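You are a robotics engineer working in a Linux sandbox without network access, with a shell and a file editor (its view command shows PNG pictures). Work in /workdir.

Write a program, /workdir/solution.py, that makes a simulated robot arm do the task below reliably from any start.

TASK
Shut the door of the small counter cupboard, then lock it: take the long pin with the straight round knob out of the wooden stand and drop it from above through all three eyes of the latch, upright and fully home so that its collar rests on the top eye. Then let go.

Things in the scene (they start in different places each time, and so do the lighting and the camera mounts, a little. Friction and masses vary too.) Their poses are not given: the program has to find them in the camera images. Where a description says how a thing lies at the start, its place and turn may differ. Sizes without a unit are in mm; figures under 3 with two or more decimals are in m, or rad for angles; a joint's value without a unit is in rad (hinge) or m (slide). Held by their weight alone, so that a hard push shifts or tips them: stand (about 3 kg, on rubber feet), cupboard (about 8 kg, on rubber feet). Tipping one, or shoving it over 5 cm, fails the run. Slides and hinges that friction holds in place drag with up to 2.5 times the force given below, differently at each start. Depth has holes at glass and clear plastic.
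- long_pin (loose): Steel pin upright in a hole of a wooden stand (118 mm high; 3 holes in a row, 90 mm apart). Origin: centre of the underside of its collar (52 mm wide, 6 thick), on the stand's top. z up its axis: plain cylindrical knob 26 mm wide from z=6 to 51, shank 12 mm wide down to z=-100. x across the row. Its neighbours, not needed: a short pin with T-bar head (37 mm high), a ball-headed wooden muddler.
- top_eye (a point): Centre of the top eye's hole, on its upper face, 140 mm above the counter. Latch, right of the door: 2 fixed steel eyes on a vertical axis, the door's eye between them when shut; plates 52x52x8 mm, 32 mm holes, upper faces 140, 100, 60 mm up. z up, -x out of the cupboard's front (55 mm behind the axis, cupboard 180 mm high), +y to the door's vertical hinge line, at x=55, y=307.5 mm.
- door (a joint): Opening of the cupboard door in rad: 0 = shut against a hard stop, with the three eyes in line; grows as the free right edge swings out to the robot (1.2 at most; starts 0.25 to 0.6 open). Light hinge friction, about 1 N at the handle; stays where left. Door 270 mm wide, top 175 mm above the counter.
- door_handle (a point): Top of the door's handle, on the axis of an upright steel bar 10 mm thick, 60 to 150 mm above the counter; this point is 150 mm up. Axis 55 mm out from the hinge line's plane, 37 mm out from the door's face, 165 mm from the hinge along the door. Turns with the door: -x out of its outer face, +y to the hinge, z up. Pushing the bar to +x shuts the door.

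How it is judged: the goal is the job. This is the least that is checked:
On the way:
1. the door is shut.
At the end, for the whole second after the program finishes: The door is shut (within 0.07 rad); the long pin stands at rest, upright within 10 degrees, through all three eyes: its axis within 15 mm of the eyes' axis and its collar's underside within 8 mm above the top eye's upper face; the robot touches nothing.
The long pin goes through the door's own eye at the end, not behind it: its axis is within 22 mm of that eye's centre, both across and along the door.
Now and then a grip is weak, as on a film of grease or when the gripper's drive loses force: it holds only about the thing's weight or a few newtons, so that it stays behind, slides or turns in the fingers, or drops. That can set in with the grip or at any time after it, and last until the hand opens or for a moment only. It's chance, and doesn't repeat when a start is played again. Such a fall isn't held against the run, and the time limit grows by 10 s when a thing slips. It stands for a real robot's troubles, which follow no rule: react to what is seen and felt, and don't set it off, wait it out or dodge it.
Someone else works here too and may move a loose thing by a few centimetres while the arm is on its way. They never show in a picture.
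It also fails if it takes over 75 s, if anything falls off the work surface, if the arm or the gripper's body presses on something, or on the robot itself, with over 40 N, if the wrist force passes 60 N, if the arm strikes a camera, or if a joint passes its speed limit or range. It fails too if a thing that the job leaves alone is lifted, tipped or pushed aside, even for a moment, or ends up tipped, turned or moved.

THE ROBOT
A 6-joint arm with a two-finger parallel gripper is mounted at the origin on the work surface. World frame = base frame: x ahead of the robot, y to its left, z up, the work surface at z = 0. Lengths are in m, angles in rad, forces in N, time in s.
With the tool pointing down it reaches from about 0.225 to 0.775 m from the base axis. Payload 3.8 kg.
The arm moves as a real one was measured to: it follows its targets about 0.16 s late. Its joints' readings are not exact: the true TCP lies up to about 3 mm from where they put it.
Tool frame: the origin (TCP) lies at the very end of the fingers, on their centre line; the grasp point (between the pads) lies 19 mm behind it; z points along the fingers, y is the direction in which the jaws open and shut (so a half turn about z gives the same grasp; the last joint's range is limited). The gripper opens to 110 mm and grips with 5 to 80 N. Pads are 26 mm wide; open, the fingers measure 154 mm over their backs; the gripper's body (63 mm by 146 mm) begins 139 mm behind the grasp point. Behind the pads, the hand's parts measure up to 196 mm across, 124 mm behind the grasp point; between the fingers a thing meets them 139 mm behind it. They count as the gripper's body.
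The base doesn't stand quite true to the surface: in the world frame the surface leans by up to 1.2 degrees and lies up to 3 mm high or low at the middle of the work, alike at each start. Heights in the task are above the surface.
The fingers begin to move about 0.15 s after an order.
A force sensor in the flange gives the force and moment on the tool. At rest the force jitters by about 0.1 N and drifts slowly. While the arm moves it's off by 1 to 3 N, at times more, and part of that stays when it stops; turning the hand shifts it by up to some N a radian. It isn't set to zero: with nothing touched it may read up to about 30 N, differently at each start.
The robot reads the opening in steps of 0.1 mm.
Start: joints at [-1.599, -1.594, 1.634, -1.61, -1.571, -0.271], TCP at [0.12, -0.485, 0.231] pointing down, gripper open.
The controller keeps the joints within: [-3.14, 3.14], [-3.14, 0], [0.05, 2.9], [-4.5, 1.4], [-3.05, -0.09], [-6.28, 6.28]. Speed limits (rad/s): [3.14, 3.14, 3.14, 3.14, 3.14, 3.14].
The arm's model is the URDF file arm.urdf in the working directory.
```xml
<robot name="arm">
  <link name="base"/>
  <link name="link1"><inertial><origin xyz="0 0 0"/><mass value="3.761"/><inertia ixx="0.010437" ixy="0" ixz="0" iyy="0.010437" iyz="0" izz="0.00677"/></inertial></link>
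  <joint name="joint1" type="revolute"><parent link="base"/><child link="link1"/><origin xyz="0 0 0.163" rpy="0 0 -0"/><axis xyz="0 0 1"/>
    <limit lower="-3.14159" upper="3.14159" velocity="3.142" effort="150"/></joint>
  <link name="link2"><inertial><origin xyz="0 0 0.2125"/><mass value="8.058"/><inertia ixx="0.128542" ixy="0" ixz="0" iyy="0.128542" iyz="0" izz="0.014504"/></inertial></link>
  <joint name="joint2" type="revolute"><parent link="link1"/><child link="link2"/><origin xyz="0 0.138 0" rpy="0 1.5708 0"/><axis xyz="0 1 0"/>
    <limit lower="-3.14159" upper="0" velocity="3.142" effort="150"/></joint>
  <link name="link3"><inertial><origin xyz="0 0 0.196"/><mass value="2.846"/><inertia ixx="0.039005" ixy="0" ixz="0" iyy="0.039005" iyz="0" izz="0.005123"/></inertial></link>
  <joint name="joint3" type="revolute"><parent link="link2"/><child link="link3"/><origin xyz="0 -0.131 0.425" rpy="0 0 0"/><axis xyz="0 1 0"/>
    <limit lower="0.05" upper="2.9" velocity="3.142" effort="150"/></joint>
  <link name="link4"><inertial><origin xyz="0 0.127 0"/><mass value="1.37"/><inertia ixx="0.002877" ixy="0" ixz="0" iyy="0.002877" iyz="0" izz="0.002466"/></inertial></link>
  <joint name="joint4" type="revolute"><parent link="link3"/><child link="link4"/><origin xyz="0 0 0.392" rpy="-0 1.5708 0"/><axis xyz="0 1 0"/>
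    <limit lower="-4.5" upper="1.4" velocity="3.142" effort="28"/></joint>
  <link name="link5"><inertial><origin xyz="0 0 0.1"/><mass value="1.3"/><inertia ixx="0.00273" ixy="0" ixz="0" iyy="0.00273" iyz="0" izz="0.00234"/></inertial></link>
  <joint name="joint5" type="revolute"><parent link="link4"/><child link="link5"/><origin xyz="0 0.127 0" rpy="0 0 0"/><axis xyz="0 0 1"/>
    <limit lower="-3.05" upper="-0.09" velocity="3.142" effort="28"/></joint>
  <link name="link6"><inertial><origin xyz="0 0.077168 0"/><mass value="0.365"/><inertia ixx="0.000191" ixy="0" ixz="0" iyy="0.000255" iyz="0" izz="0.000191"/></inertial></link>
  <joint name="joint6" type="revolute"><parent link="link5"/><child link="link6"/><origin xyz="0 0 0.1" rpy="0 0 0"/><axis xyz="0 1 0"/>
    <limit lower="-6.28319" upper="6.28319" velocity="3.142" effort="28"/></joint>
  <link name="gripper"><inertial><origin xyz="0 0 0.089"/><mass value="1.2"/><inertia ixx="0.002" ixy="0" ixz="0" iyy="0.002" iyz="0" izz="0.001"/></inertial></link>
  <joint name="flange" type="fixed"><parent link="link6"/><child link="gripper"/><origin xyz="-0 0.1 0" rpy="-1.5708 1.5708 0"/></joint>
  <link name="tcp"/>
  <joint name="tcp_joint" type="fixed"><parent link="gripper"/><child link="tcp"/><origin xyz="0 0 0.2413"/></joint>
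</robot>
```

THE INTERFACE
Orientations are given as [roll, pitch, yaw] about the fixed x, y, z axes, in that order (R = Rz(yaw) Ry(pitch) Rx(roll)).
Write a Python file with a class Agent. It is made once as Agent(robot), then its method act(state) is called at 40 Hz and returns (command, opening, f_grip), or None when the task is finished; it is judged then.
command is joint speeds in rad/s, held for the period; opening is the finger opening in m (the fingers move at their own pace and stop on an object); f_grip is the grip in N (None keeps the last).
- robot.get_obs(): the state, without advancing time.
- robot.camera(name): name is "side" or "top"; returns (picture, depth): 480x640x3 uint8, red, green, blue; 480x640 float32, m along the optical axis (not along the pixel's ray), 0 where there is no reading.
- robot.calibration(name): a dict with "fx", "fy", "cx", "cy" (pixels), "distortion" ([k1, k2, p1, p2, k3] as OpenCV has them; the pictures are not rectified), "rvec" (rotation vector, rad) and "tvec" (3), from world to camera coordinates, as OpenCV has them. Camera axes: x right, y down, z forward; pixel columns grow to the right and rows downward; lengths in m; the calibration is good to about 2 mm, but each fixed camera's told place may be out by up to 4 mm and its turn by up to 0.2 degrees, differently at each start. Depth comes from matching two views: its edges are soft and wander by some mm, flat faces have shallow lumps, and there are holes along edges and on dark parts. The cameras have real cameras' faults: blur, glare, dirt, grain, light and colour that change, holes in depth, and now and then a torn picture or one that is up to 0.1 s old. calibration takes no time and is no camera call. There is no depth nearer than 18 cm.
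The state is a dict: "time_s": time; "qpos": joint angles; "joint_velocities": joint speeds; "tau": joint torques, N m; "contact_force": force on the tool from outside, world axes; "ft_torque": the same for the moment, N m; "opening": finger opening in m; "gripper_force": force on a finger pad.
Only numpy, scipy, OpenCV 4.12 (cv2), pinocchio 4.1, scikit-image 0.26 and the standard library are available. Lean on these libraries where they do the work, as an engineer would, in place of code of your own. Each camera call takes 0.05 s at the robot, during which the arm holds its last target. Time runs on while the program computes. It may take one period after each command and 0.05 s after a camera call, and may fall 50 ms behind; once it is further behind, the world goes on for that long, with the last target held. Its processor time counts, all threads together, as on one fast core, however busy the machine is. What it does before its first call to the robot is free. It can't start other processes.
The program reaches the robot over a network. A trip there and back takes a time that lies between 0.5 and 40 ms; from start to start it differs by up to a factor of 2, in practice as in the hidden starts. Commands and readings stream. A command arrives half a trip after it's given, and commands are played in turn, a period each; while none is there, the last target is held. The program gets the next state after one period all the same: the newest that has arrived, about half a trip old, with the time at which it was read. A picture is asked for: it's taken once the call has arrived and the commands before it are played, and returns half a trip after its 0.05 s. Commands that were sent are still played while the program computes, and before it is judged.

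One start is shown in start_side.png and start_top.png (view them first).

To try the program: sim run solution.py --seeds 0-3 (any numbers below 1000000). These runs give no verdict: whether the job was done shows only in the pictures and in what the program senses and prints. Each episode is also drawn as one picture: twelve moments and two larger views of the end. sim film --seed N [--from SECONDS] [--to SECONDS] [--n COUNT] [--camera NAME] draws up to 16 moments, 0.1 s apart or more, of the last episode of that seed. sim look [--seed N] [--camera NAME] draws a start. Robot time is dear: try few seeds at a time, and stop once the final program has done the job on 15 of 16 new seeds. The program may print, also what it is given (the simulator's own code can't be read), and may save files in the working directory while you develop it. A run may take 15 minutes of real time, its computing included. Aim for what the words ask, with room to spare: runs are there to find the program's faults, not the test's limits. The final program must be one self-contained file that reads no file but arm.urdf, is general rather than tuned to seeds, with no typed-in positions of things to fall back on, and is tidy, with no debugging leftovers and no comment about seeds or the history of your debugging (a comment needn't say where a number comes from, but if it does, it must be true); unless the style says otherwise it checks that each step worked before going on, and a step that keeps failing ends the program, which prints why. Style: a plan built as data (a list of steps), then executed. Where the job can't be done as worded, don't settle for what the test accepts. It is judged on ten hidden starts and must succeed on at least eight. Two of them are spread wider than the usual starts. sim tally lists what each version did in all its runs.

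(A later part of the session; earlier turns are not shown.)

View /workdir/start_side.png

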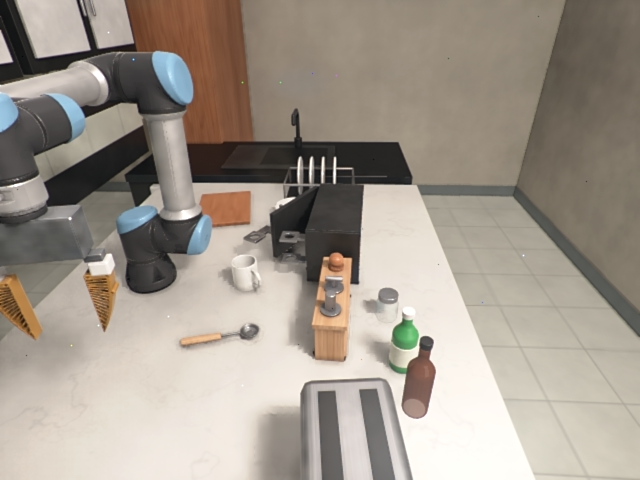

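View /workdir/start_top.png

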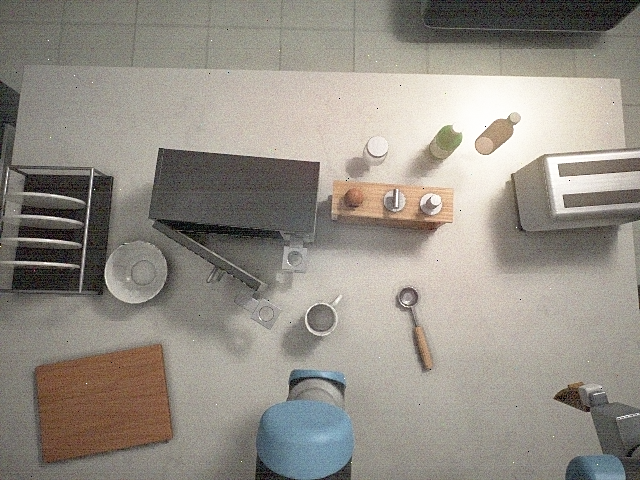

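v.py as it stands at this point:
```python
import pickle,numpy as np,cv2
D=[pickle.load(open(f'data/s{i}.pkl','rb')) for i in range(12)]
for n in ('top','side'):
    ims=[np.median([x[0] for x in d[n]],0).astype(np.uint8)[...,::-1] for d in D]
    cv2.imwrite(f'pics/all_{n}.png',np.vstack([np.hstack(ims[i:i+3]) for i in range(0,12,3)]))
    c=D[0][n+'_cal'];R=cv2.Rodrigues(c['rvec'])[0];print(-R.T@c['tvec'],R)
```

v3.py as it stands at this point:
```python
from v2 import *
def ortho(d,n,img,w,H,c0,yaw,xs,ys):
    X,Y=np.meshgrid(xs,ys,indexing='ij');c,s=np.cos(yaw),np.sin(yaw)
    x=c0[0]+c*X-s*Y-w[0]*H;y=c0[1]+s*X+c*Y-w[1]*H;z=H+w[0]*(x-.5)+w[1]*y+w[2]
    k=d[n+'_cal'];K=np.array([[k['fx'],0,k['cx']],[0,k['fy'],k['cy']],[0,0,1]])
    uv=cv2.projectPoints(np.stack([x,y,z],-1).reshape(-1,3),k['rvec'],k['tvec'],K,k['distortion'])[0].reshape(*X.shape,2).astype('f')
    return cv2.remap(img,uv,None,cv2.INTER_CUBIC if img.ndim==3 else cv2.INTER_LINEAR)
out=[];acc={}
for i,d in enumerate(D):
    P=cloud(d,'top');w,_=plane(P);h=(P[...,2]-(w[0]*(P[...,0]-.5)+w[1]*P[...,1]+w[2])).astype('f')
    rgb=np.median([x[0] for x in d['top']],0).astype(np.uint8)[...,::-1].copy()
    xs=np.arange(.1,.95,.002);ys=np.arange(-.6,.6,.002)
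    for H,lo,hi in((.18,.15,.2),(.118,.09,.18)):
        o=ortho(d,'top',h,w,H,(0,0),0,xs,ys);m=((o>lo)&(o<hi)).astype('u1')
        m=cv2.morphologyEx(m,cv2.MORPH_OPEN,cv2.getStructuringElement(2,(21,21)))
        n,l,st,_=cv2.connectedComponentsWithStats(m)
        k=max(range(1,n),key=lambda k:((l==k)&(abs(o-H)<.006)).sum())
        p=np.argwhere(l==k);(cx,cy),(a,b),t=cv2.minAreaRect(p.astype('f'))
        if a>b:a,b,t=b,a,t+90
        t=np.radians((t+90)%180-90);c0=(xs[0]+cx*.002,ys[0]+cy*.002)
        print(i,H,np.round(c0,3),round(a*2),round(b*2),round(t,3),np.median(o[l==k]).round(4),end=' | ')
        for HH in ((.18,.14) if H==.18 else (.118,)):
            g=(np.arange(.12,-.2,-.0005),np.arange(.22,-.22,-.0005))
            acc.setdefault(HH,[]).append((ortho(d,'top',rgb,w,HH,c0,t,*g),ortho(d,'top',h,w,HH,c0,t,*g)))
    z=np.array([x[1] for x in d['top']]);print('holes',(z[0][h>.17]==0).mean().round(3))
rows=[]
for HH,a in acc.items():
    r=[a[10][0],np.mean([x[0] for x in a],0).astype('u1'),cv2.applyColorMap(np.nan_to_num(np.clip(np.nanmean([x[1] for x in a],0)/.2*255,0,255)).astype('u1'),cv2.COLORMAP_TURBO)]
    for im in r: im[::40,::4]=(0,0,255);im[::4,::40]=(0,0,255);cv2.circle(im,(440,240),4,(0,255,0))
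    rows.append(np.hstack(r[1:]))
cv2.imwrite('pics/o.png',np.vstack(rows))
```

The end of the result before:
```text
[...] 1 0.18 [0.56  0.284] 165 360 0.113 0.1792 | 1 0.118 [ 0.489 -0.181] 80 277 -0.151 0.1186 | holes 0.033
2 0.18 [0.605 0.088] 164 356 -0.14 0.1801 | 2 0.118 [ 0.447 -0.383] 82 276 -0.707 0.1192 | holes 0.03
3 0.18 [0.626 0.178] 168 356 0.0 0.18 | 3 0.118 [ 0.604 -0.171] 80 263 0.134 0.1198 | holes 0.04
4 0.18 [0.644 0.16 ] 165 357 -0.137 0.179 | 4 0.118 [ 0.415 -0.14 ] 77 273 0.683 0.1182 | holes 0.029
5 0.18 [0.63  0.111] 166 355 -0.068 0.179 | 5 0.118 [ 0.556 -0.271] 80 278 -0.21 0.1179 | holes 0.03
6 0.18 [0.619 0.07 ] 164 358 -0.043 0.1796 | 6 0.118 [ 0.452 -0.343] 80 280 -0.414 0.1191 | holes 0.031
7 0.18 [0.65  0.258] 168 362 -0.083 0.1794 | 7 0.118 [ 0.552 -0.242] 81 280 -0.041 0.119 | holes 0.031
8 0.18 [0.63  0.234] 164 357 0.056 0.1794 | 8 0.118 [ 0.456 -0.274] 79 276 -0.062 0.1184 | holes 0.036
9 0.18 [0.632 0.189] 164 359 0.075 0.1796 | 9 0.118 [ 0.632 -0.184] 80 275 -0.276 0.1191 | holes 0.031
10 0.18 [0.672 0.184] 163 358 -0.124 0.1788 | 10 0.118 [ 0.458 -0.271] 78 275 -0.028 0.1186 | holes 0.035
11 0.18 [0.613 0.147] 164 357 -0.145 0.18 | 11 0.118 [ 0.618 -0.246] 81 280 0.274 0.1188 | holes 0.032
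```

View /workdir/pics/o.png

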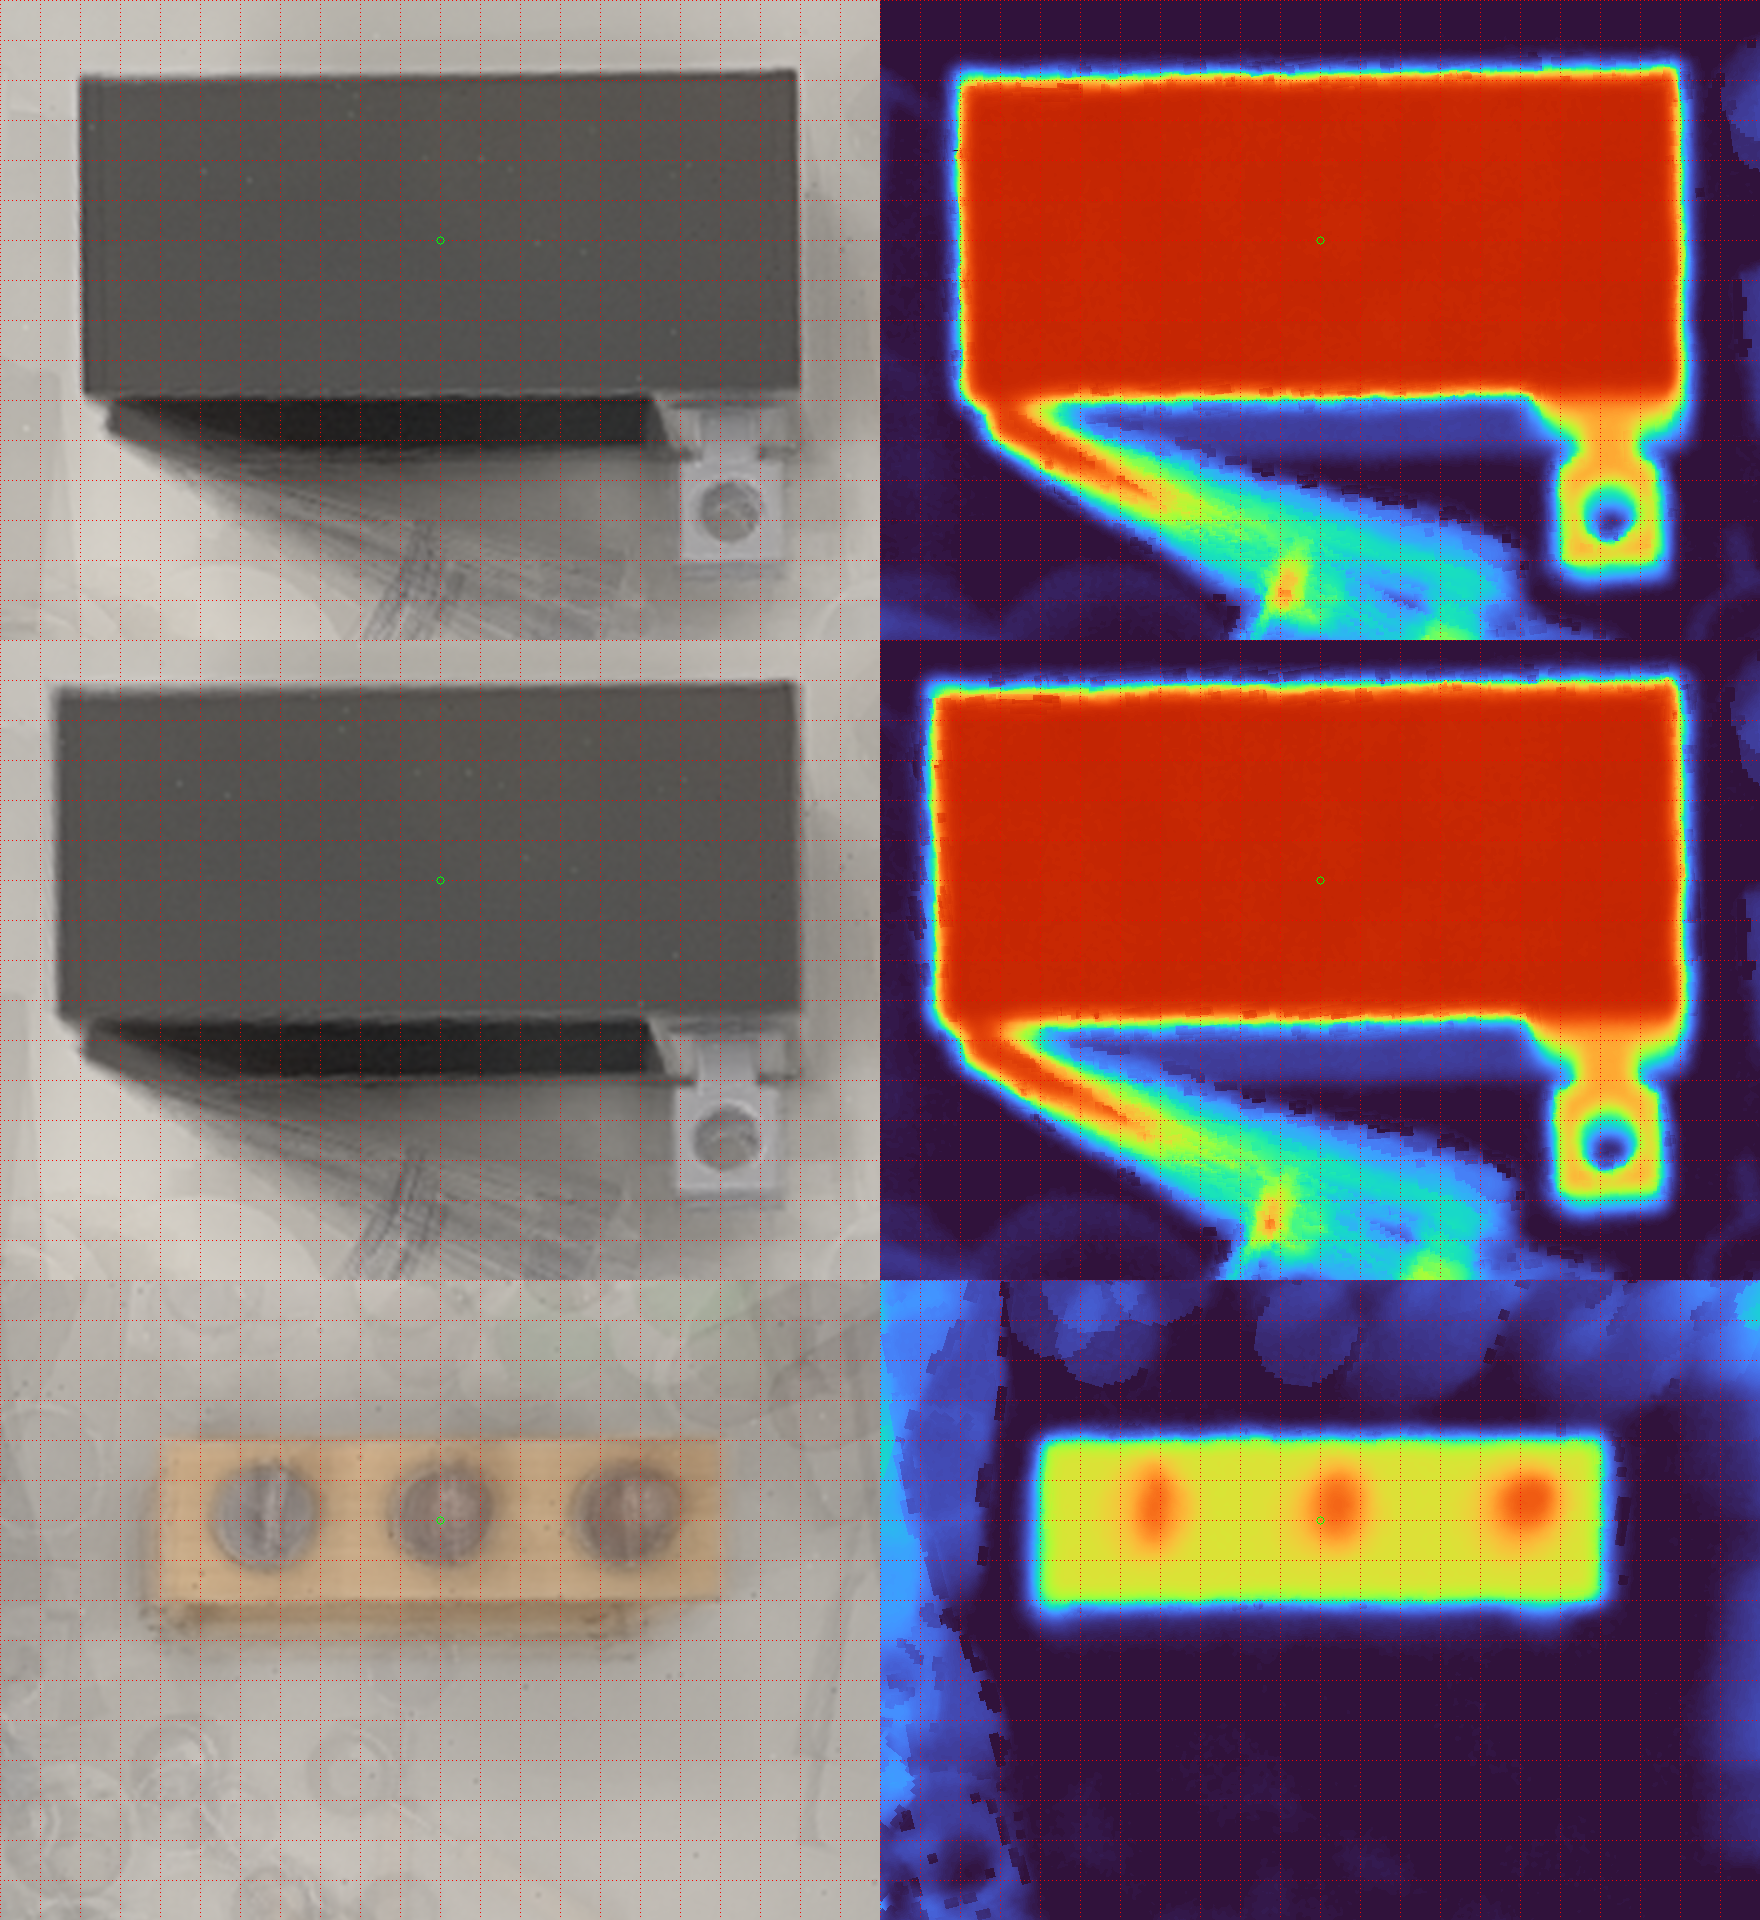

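```bash
cd /workdir; mkdir -p src; cat > src/a.py <<'E'
"""Shut the cupboard door, then lock it with the long pin from the stand.

The job is the list PLAN at the end of this file; Agent executes it. Poses are
pinocchio SE3 in the counter frame: the base frame, levelled so that the
counter is z = 0. Units are m, rad, N and s.
"""
from collections import namedtuple
from functools import cached_property
from itertools import product

import cv2
import numpy as np
import pinocchio
from pinocchio import SE3, exp3, log3
from scipy import ndimage
from scipy.optimize import least_squares
from scipy.spatial import cKDTree

cv2.setNumThreads(1)

X, Y, Z = np.eye(3)
PERIOD = 0.025

# Cupboard frame: on the counter under the eyes' axis, +x inwards, +y to the hinge.
ROOF_HEIGHT = 0.180
ROOF_SIZE = (0.160, 0.360)
ROOF_CENTRE = np.array([0.135, 0.144, 0.0])
EYE_HEIGHT = 0.140
EYE_PLATE = (0.052, 0.052)
EYE_RADIUS = 0.016
HINGE = np.array([0.055, 0.3075, 0.0])
DOOR_HEIGHT = 0.175
DOOR_WIDTH = 0.270
DOOR_FACE = 0.018           # outer face, out from the hinge line

STAND_HEIGHT = 0.118
STAND_SIZE = (0.080, 0.280)
STAND_HOLES = (-0.09, 0.0, 0.09)

# Pin frame: under the collar, z up the axis.
Cylinder = namedtuple("Cylinder", "radius low high")
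KNOB = Cylinder(0.013, 0.006, 0.051)
COLLAR = Cylinder(0.026, 0.0, 0.006)
SHANK = Cylinder(0.006, -0.100, 0.0)


class StepFailed(Exception):
    """A step did not work; resume names the step to go on from, if not the usual one."""

    def __init__(self, reason, resume=None):
        super().__init__(reason)
        self.resume = resume


# ---------------------------------------------------------------- geometry

def unit(v):
    return v / np.linalg.norm(v, axis=-1, keepdims=True)


def angle_between(a, b):
    return float(np.arccos(np.clip(a @ b, -1.0, 1.0)))


def shift(offset):
    return SE3(np.eye(3), np.array(offset, float))


def turn(rotvec):
    return SE3(exp3(np.array(rotvec, float)), np.zeros(3))


def swing(a, b):
    """The shortest turn that takes direction a to direction b."""
    return SE3(pinocchio.Quaternion.FromTwoVectors(a, b).matrix(), np.zeros(3))


def apply(pose, points):
    return points @ pose.rotation.T + pose.translation


def axis_of(pose):
    return pose.rotation[:, 2].copy()


def grid(*ranges):
    return np.stack(np.meshgrid(*ranges, indexing="ij"), -1)


def segments(corners, step=0.006):
    """Cut a polyline into short pieces, shape (n, 2, 3)."""
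    pieces = []
    for a, b in zip(corners[:-1], corners[1:]):
        line = np.linspace(a, b, 2 + int(np.linalg.norm(b - a) / step))
        pieces.append(np.stack([line[:-1], line[1:]], 1))
    return np.concatenate(pieces)


def rectangle(centre, size):
    signs = np.array([[1, 1, 0], [-1, 1, 0], [-1, -1, 0], [1, -1, 0], [1, 1, 0]])
    return segments(centre + signs * [*size, 0] / 2)


def circle(height, radius):
    t = np.linspace(0, 2 * np.pi, int(2 * np.pi * radius / 0.005))
    return segments(np.c_[radius * np.cos(t), radius * np.sin(t), np.full_like(t, height)])


def pin_distance(points):
    """Signed distance from points in the pin's frame to its surface."""
    r, z = np.hypot(points[..., 0], points[..., 1]), points[..., 2]
    parts = []
    for part in (KNOB, COLLAR, SHANK):
        dr, dz = r - part.radius, np.maximum(part.low - z, z - part.high)
        parts.append(np.hypot(dr.clip(0), dz.clip(0)) + np.maximum(dr, dz).clip(None, 0))
    return np.min(parts, 0)


# ---------------------------------------------------------------- cameras

class Camera:
    """A fixed camera; pose takes its coordinates to the counter frame."""

    def __init__(self, robot, name):
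        self.robot, self.name = robot, name
        cal = robot.calibration(name)
        self.focal = np.array([cal["fx"], cal["fy"]])
        self.centre = np.array([cal["cx"], cal["cy"]])
        matrix = np.array([[cal["fx"], 0, cal["cx"]], [0, cal["fy"], cal["cy"]], [0, 0, 1]])
        self.maps = cv2.initUndistortRectifyMap(
            matrix, np.array(cal["distortion"], float), None, matrix, (640, 480), cv2.CV_32FC1)
        pixels = grid(np.arange(480), np.arange(640))[..., ::-1]
        self.rays = np.dstack([(pixels - self.centre) / self.focal, np.ones((480, 640))])
        self.pose = (shift(cal["tvec"]) * turn(cal["rvec"])).inverse()

    def look(self):
        """The rectified median of three pictures, which drops grain and torn frames."""
        (a, b, c), depths = zip(*(self.robot.camera(self.name) for _ in range(3)))
        picture = np.maximum(np.minimum(a, b), np.minimum(np.maximum(a, b), c))
        depths = np.sort(depths, 0)
        depth = np.where(depths[1] > 0, depths[1], depths[2])
        depth[depth <= 0] = np.nan
        return View(self, cv2.remap(picture, *self.maps, cv2.INTER_LINEAR),
                    cv2.remap(depth, *self.maps, cv2.INTER_NEAREST))

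    def project(self, points):
        local = apply(self.pose.inverse(), points.reshape(-1, 3))
        pixels = local[:, :2] / local[:, 2:] * self.focal + self.centre
        return pixels.astype(np.float32).reshape(*points.shape[:-1], 2)


class View:
    """What one camera saw at one moment."""

    def __init__(self, camera, picture, depth):
        self.camera, self.picture, self.depth = camera, picture, depth

    @cached_property
    def points(self):
        """The point seen at each pixel, NaN where there is no depth."""
        return apply(self.camera.pose, self.camera.rays * self.depth[..., None])

    @cached_property
    def cloud(self):
        """The points that stand on the counter."""
        heights = self.points[..., 2]
        return self.points[(heights > 0.007) & (heights < 0.30)]

    @cached_property
    def gradients(self):
        smooth = cv2.GaussianBlur(self.picture.astype(np.float32), (0, 0), 0.7)
        return [cv2.Sobel(smooth, cv2.CV_32F, *order, scale=1 / 8) for order in ((1, 0), (0, 1))]

    def height_towards(self, points):
        """Height of what is seen in the direction of each point of a 2-D array."""
        return cv2.remap(self.points[..., 2].astype(np.float32), self.camera.project(points),
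                         None, cv2.INTER_NEAREST, borderValue=np.nan)

    def edge_support(self, outlines):
        """How well each outline (k, n, 2, 3) lies on edges in the picture, 0 to 1."""
        ends = self.camera.project(outlines)
        middle, along = (ends[:, :, 0] + ends[:, :, 1]) / 2, unit(ends[:, :, 1] - ends[:, :, 0])
        gx, gy = (cv2.remap(g, middle, None, cv2.INTER_LINEAR) for g in self.gradients)
        across = np.linalg.norm(gx * along[..., 1:] - gy * along[..., :1], axis=-1)
        return np.nan_to_num(across / (across + 25.0)).mean(1)


def fit_counter(view):
    """The counter's normal, and its point under the middle of what is seen of it."""
    points = view.points[::4, ::4].reshape(-1, 3)
    points = points[(abs(points[:, 2]) < 0.03) & (points[:, 0] > 0.1)
                    & (np.linalg.norm(points, axis=1) < 0.85)]
    if len(points) < 300:
        raise StepFailed(f"the {view.camera.name} camera does not see the counter")
    near = points
    for tolerance in (0.010, 0.005, 0.004, 0.004):
        centre = near.mean(0)
        normal = np.linalg.eigh(np.cov(near.T))[1][:, 0]
        near = points[abs((points - centre) @ normal) < tolerance]
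    return normal * np.sign(normal[2]), centre


def fit_outline(views, outline, pose, freedoms, counts):
    """Move an outline onto the pictures' edges by a coarse-to-fine search.

    freedoms has a row per degree of freedom: its greatest shift and turn in the
    outline's own frame. Returns the best pose and its edge support.
    """
    freedoms, counts = np.array(freedoms, float), np.array(counts)
    for _ in range(3):
        moves = grid(*(np.linspace(-1, 1, n) for n in counts)).reshape(-1, len(counts)) @ freedoms
        poses = [pose * SE3(exp3(move[3:]), move[:3]) for move in moves]
        moved = np.array([apply(p, outline.reshape(-1, 3)) for p in poses])
        moved = moved.reshape(-1, *outline.shape)
        support = np.mean([view.edge_support(moved) for view in views], 0)
        pose = poses[support.argmax()]
        freedoms, counts = freedoms * (1.6 / (counts - 1))[:, None], np.minimum(counts, 5)
    return pose, support.max()


# ---------------------------------------------------------------- finding things

CUPBOARD_OUTLINE = np.concatenate([rectangle(ROOF_CENTRE + ROOF_HEIGHT * Z, ROOF_SIZE)[::2],
                                   rectangle(EYE_HEIGHT * Z, EYE_PLATE),
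                                   circle(EYE_HEIGHT, EYE_RADIUS)])
STAND_OUTLINE = rectangle(STAND_HEIGHT * Z, STAND_SIZE)


def on_counter(reach, yaw):
    """The freedoms of a thing that stands on the counter."""
    return np.diag([reach, reach, 0, 0, 0, yaw])[[0, 1, 5]]


def find_slab(view, name, height, size, headroom):
    """Rough pose of a level rectangle, y along its length and x away from the robot."""
    cell = 0.003
    plan = grid(np.arange(0.0, 1.0, cell), np.arange(-0.8, 0.8, cell), [height])[:, :, 0]
    above = view.height_towards(plan) - height
    mask = ((above > -0.025) & (above < headroom)).astype(np.uint8)
    for operation, width in ((cv2.MORPH_CLOSE, 3), (cv2.MORPH_OPEN, 17)):
        disc = cv2.getStructuringElement(cv2.MORPH_ELLIPSE, (width, width))
        mask = ndimage.binary_fill_holes(cv2.morphologyEx(mask, operation, disc)).astype(np.uint8)
    labels, count = ndimage.label(mask)
    found = []
    for label in range(1, count + 1):
        flat = plan[(labels == label) & (abs(above) < 0.008)][:, :2]
        if len(flat) * cell ** 2 < 0.4 * np.prod(size):
            continue
        centre, sides, degrees = cv2.minAreaRect(flat.astype(np.float32))
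        degrees += 90 * (sides[0] > sides[1])
        yaw = np.radians((degrees + 90) % 180 - 90)
        found.append((abs(np.sort(sides) - size).max(), shift([*centre, 0]) * turn(yaw * Z)))
    misfit, pose = min(found, key=lambda item: item[0], default=(np.inf, None))
    if misfit > 0.035:
        raise StepFailed(f"the {name} is not to be seen")
    return pose


def find_cupboard(view):
    roof = find_slab(view, "cupboard", ROOF_HEIGHT, ROOF_SIZE, 0.02)
    roof, _ = fit_outline([view], CUPBOARD_OUTLINE - ROOF_CENTRE, roof,
                          on_counter(0.016, 0.04), (13, 13, 7))
    cupboard = roof * shift(-ROOF_CENTRE)
    rim = view.height_towards(apply(cupboard, circle(EYE_HEIGHT, 0.022)))
    if np.mean(~(rim < EYE_HEIGHT - 0.05)) < 0.6:
        raise StepFailed("the latch is not where the cupboard's roof puts it")
    return cupboard


def find_stand(view):
    stand = find_slab(view, "stand", STAND_HEIGHT, STAND_SIZE, 0.056)
    return fit_outline([view], STAND_OUTLINE, stand, on_counter(0.008, 0.04), (9, 9, 7))[0]


def door_angle(view, cupboard):
    """The door's opening, from the bearing of its top edge about the hinge."""
    x, y, z = (apply(cupboard.inverse(), view.cloud) - HINGE).T
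    radius = np.hypot(x, y)
    edge = ((abs(z - DOOR_HEIGHT) < 0.012) & (x < -0.002) & (y < 0)
            & (radius > 0.12) & (radius < DOOR_WIDTH))
    if edge.sum() < 40:
        raise StepFailed("the door is not to be seen")
    bearings = np.arctan2(-x[edge], -y[edge]) - (DOOR_FACE + 0.002) / 2 / radius[edge]
    return float(np.median(bearings))


def head_shape(view, seat):
    """Height of what stands on a seat, and the area of its section 25 mm up."""
    local = view.cloud - seat
    heights = local[np.hypot(local[:, 0], local[:, 1]) < 0.03, 2]
    if len(heights) < 30:
        return 0.0, 0.0
    pixel = view.camera.pose.actInv(seat)[2] / view.camera.focal[0]
    return float(np.sort(heights)[-20]), np.sum(heights > 0.025) * pixel ** 2

E
cat > t1.py <<'E'
import sys,pickle,time;sys.path.insert(0,'src')
from a import *
np.set_printoptions(precision=1,suppress=True,linewidth=200)
class R:
    def __init__(s,d):s.d=d;s.i=0
    def calibration(s,n):return s.d[n+'_cal']
    def camera(s,n):s.i+=1;return s.d[n][s.i%5]
ims=[]
for i in range(12):
    r=R(pickle.load(open(f'data/s{i}.pkl','rb')));cams=[Camera(r,n) for n in('top','side')]
    t=time.process_time()
    fits=[fit_counter(c.look()) for c in cams];n=unit(sum(f[0] for f in fits))
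    base=swing(n,Z);base=shift(-Z*np.mean([(base*f[1])[2] for f in fits]))*base
    for c,(nn,ce) in zip(cams,fits):
        o=shift(c.pose.translation);fix=base*o*swing(nn,n)*o.inverse();c.pose=shift(-Z*(fix*ce)[2])*fix*c.pose
    top,side=[c.look() for c in cams]
    cu=find_cupboard(top);st=find_stand(top);a=door_angle(top,cu)
    cs,s1=fit_outline([side],CUPBOARD_OUTLINE,cu,on_counter(.018,.006),(15,15,3));ss,s2=fit_outline([side],STAND_OUTLINE,st,on_counter(.018,.006),(15,15,3))
    t=time.process_time()-t
    ce,_=fit_outline([top],CUPBOARD_OUTLINE[-55:],cu,on_counter(.005,.001),(9,9,3))
    print(i,'door %.2f'%a,'side-top cup',(cs.translation-cu.translation)[:2]*1e3,'stand',(ss.translation-st.translation)[:2]*1e3,'%.2f %.2f'%(s1,s2),'eyeonly',(cu.inverse()*ce).translation[:2]*1e3,*[np.array(head_shape(top,st*np.array([0,y,.118])))*[1e3,1e6] for y in STAND_HOLES],round(t,2))
    for v,ps,sl in((top,(cu,st),np.s_[90:330,110:550]),(side,(cs,ss),np.s_[160:400,220:420])):
        im=cv2.resize(v.picture[...,::-1],None,fx=3,fy=3,interpolation=2)
        for p,o in zip(ps,(CUPBOARD_OUTLINE,STAND_OUTLINE)):
            for u in v.camera.project(apply(p,o.mean(1))):cv2.circle(im,tuple(np.round(u*3+1).astype(int)),1,(0,0,255),-1)
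        ims.append(im[sl[0].start*3:sl[0].stop*3,sl[1].start*3:sl[1].stop*3])
cv2.imwrite('pics/o.png',np.vstack([np.hstack(ims[2*i:2*i+2]) for i in (3,9,11)]))
E
python3 t1.py
```

View /workdir/pics/o.png

```text
0 door 0.54 side-top cup [-1.5 -6. ] stand [-3.1 -2.1] 0.70 0.55 eyeonly [0.8 0.7] [  42.3 1210.7] [ 33.9 507.5] [ 51.3 801.6] 1.24
1 door 0.36 side-top cup [ 3.8 -4.3] stand [ 8.4 -3.4] 0.61 0.50 eyeonly [0.7 1.5] [ 48.8 587. ] [ 42.3 949. ] [ 34.6 498.1] 1.15
2 door 0.46 side-top cup [-0.4  0. ] stand [-3.7  1.2] 0.68 0.45 eyeonly [1.2 1.1] [  42.4 1082.6] [ 49.8 692.9] [ 33.8 558.7] 1.12
3 door 0.29 side-top cup [ 0.4 -1. ] stand [-0.7  5.1] 0.56 0.62 eyeonly [-0.   0.3] [ 50.6 864.3] [  45.  1150.9] [ 33.  439.5] 0.95
4 door 0.47 side-top cup [3.6 3.2] stand [-1.7 -4.1] 0.51 0.45 eyeonly [1.5 1. ] [ 32.5 394.6] [ 51.6 701.2] [  43.2 1268.3] 0.99
5 door 0.27 side-top cup [ 1.2 -6.3] stand [ 2.4 -6.2] 0.65 0.58 eyeonly [2.  1.1] [ 50.2 692.9] [ 32.7 424.6] [  40.8 1034.1] 1.13
6 door 0.60 side-top cup [ 2.6 -0.1] stand [ 2.5 -0.6] 0.52 0.50 eyeonly [0.5 1.1] [  41.5 1219.5] [ 50.6 716.6] [ 35.  554.1] 1.07
7 door 0.36 side-top cup [ 2.6 -4.4] stand [ 0.6 -2. ] 0.54 0.50 eyeonly [1. 1.] [ 48.6 675.8] [ 41.8 888.2] [ 33.8 421.4] 0.94
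8 door 0.55 side-top cup [ 1.5 -0.7] stand [ 2.9 -1.7] 0.50 0.47 eyeonly [2.  1.2] [ 49.3 717.8] [ 42.3 929.8] [ 32.  373.2] 1.13
9 door 0.50 side-top cup [-7.1 -2.5] stand [-4.5 -0.8] 0.70 0.58 eyeonly [1.8 0.9] [  43.  1088.5] [ 32.2 432.7] [ 48.  679.8] 0.91
10 door 0.42 side-top cup [ 1.4 -1.7] stand [ 2.6 -0.4] 0.56 0.44 eyeonly [1.4 1.2] [ 47.6 665.8] [  41.8 1106.5] [ 31.  337.5] 0.89
11 door 0.31 side-top cup [  3.7 -10.9] stand [ 2.  -4.8] 0.61 0.59 eyeonly [0.4 0.7] [  41.  1153.8] [ 32.6 467. ] [ 48.6 567.5] 0.94
```

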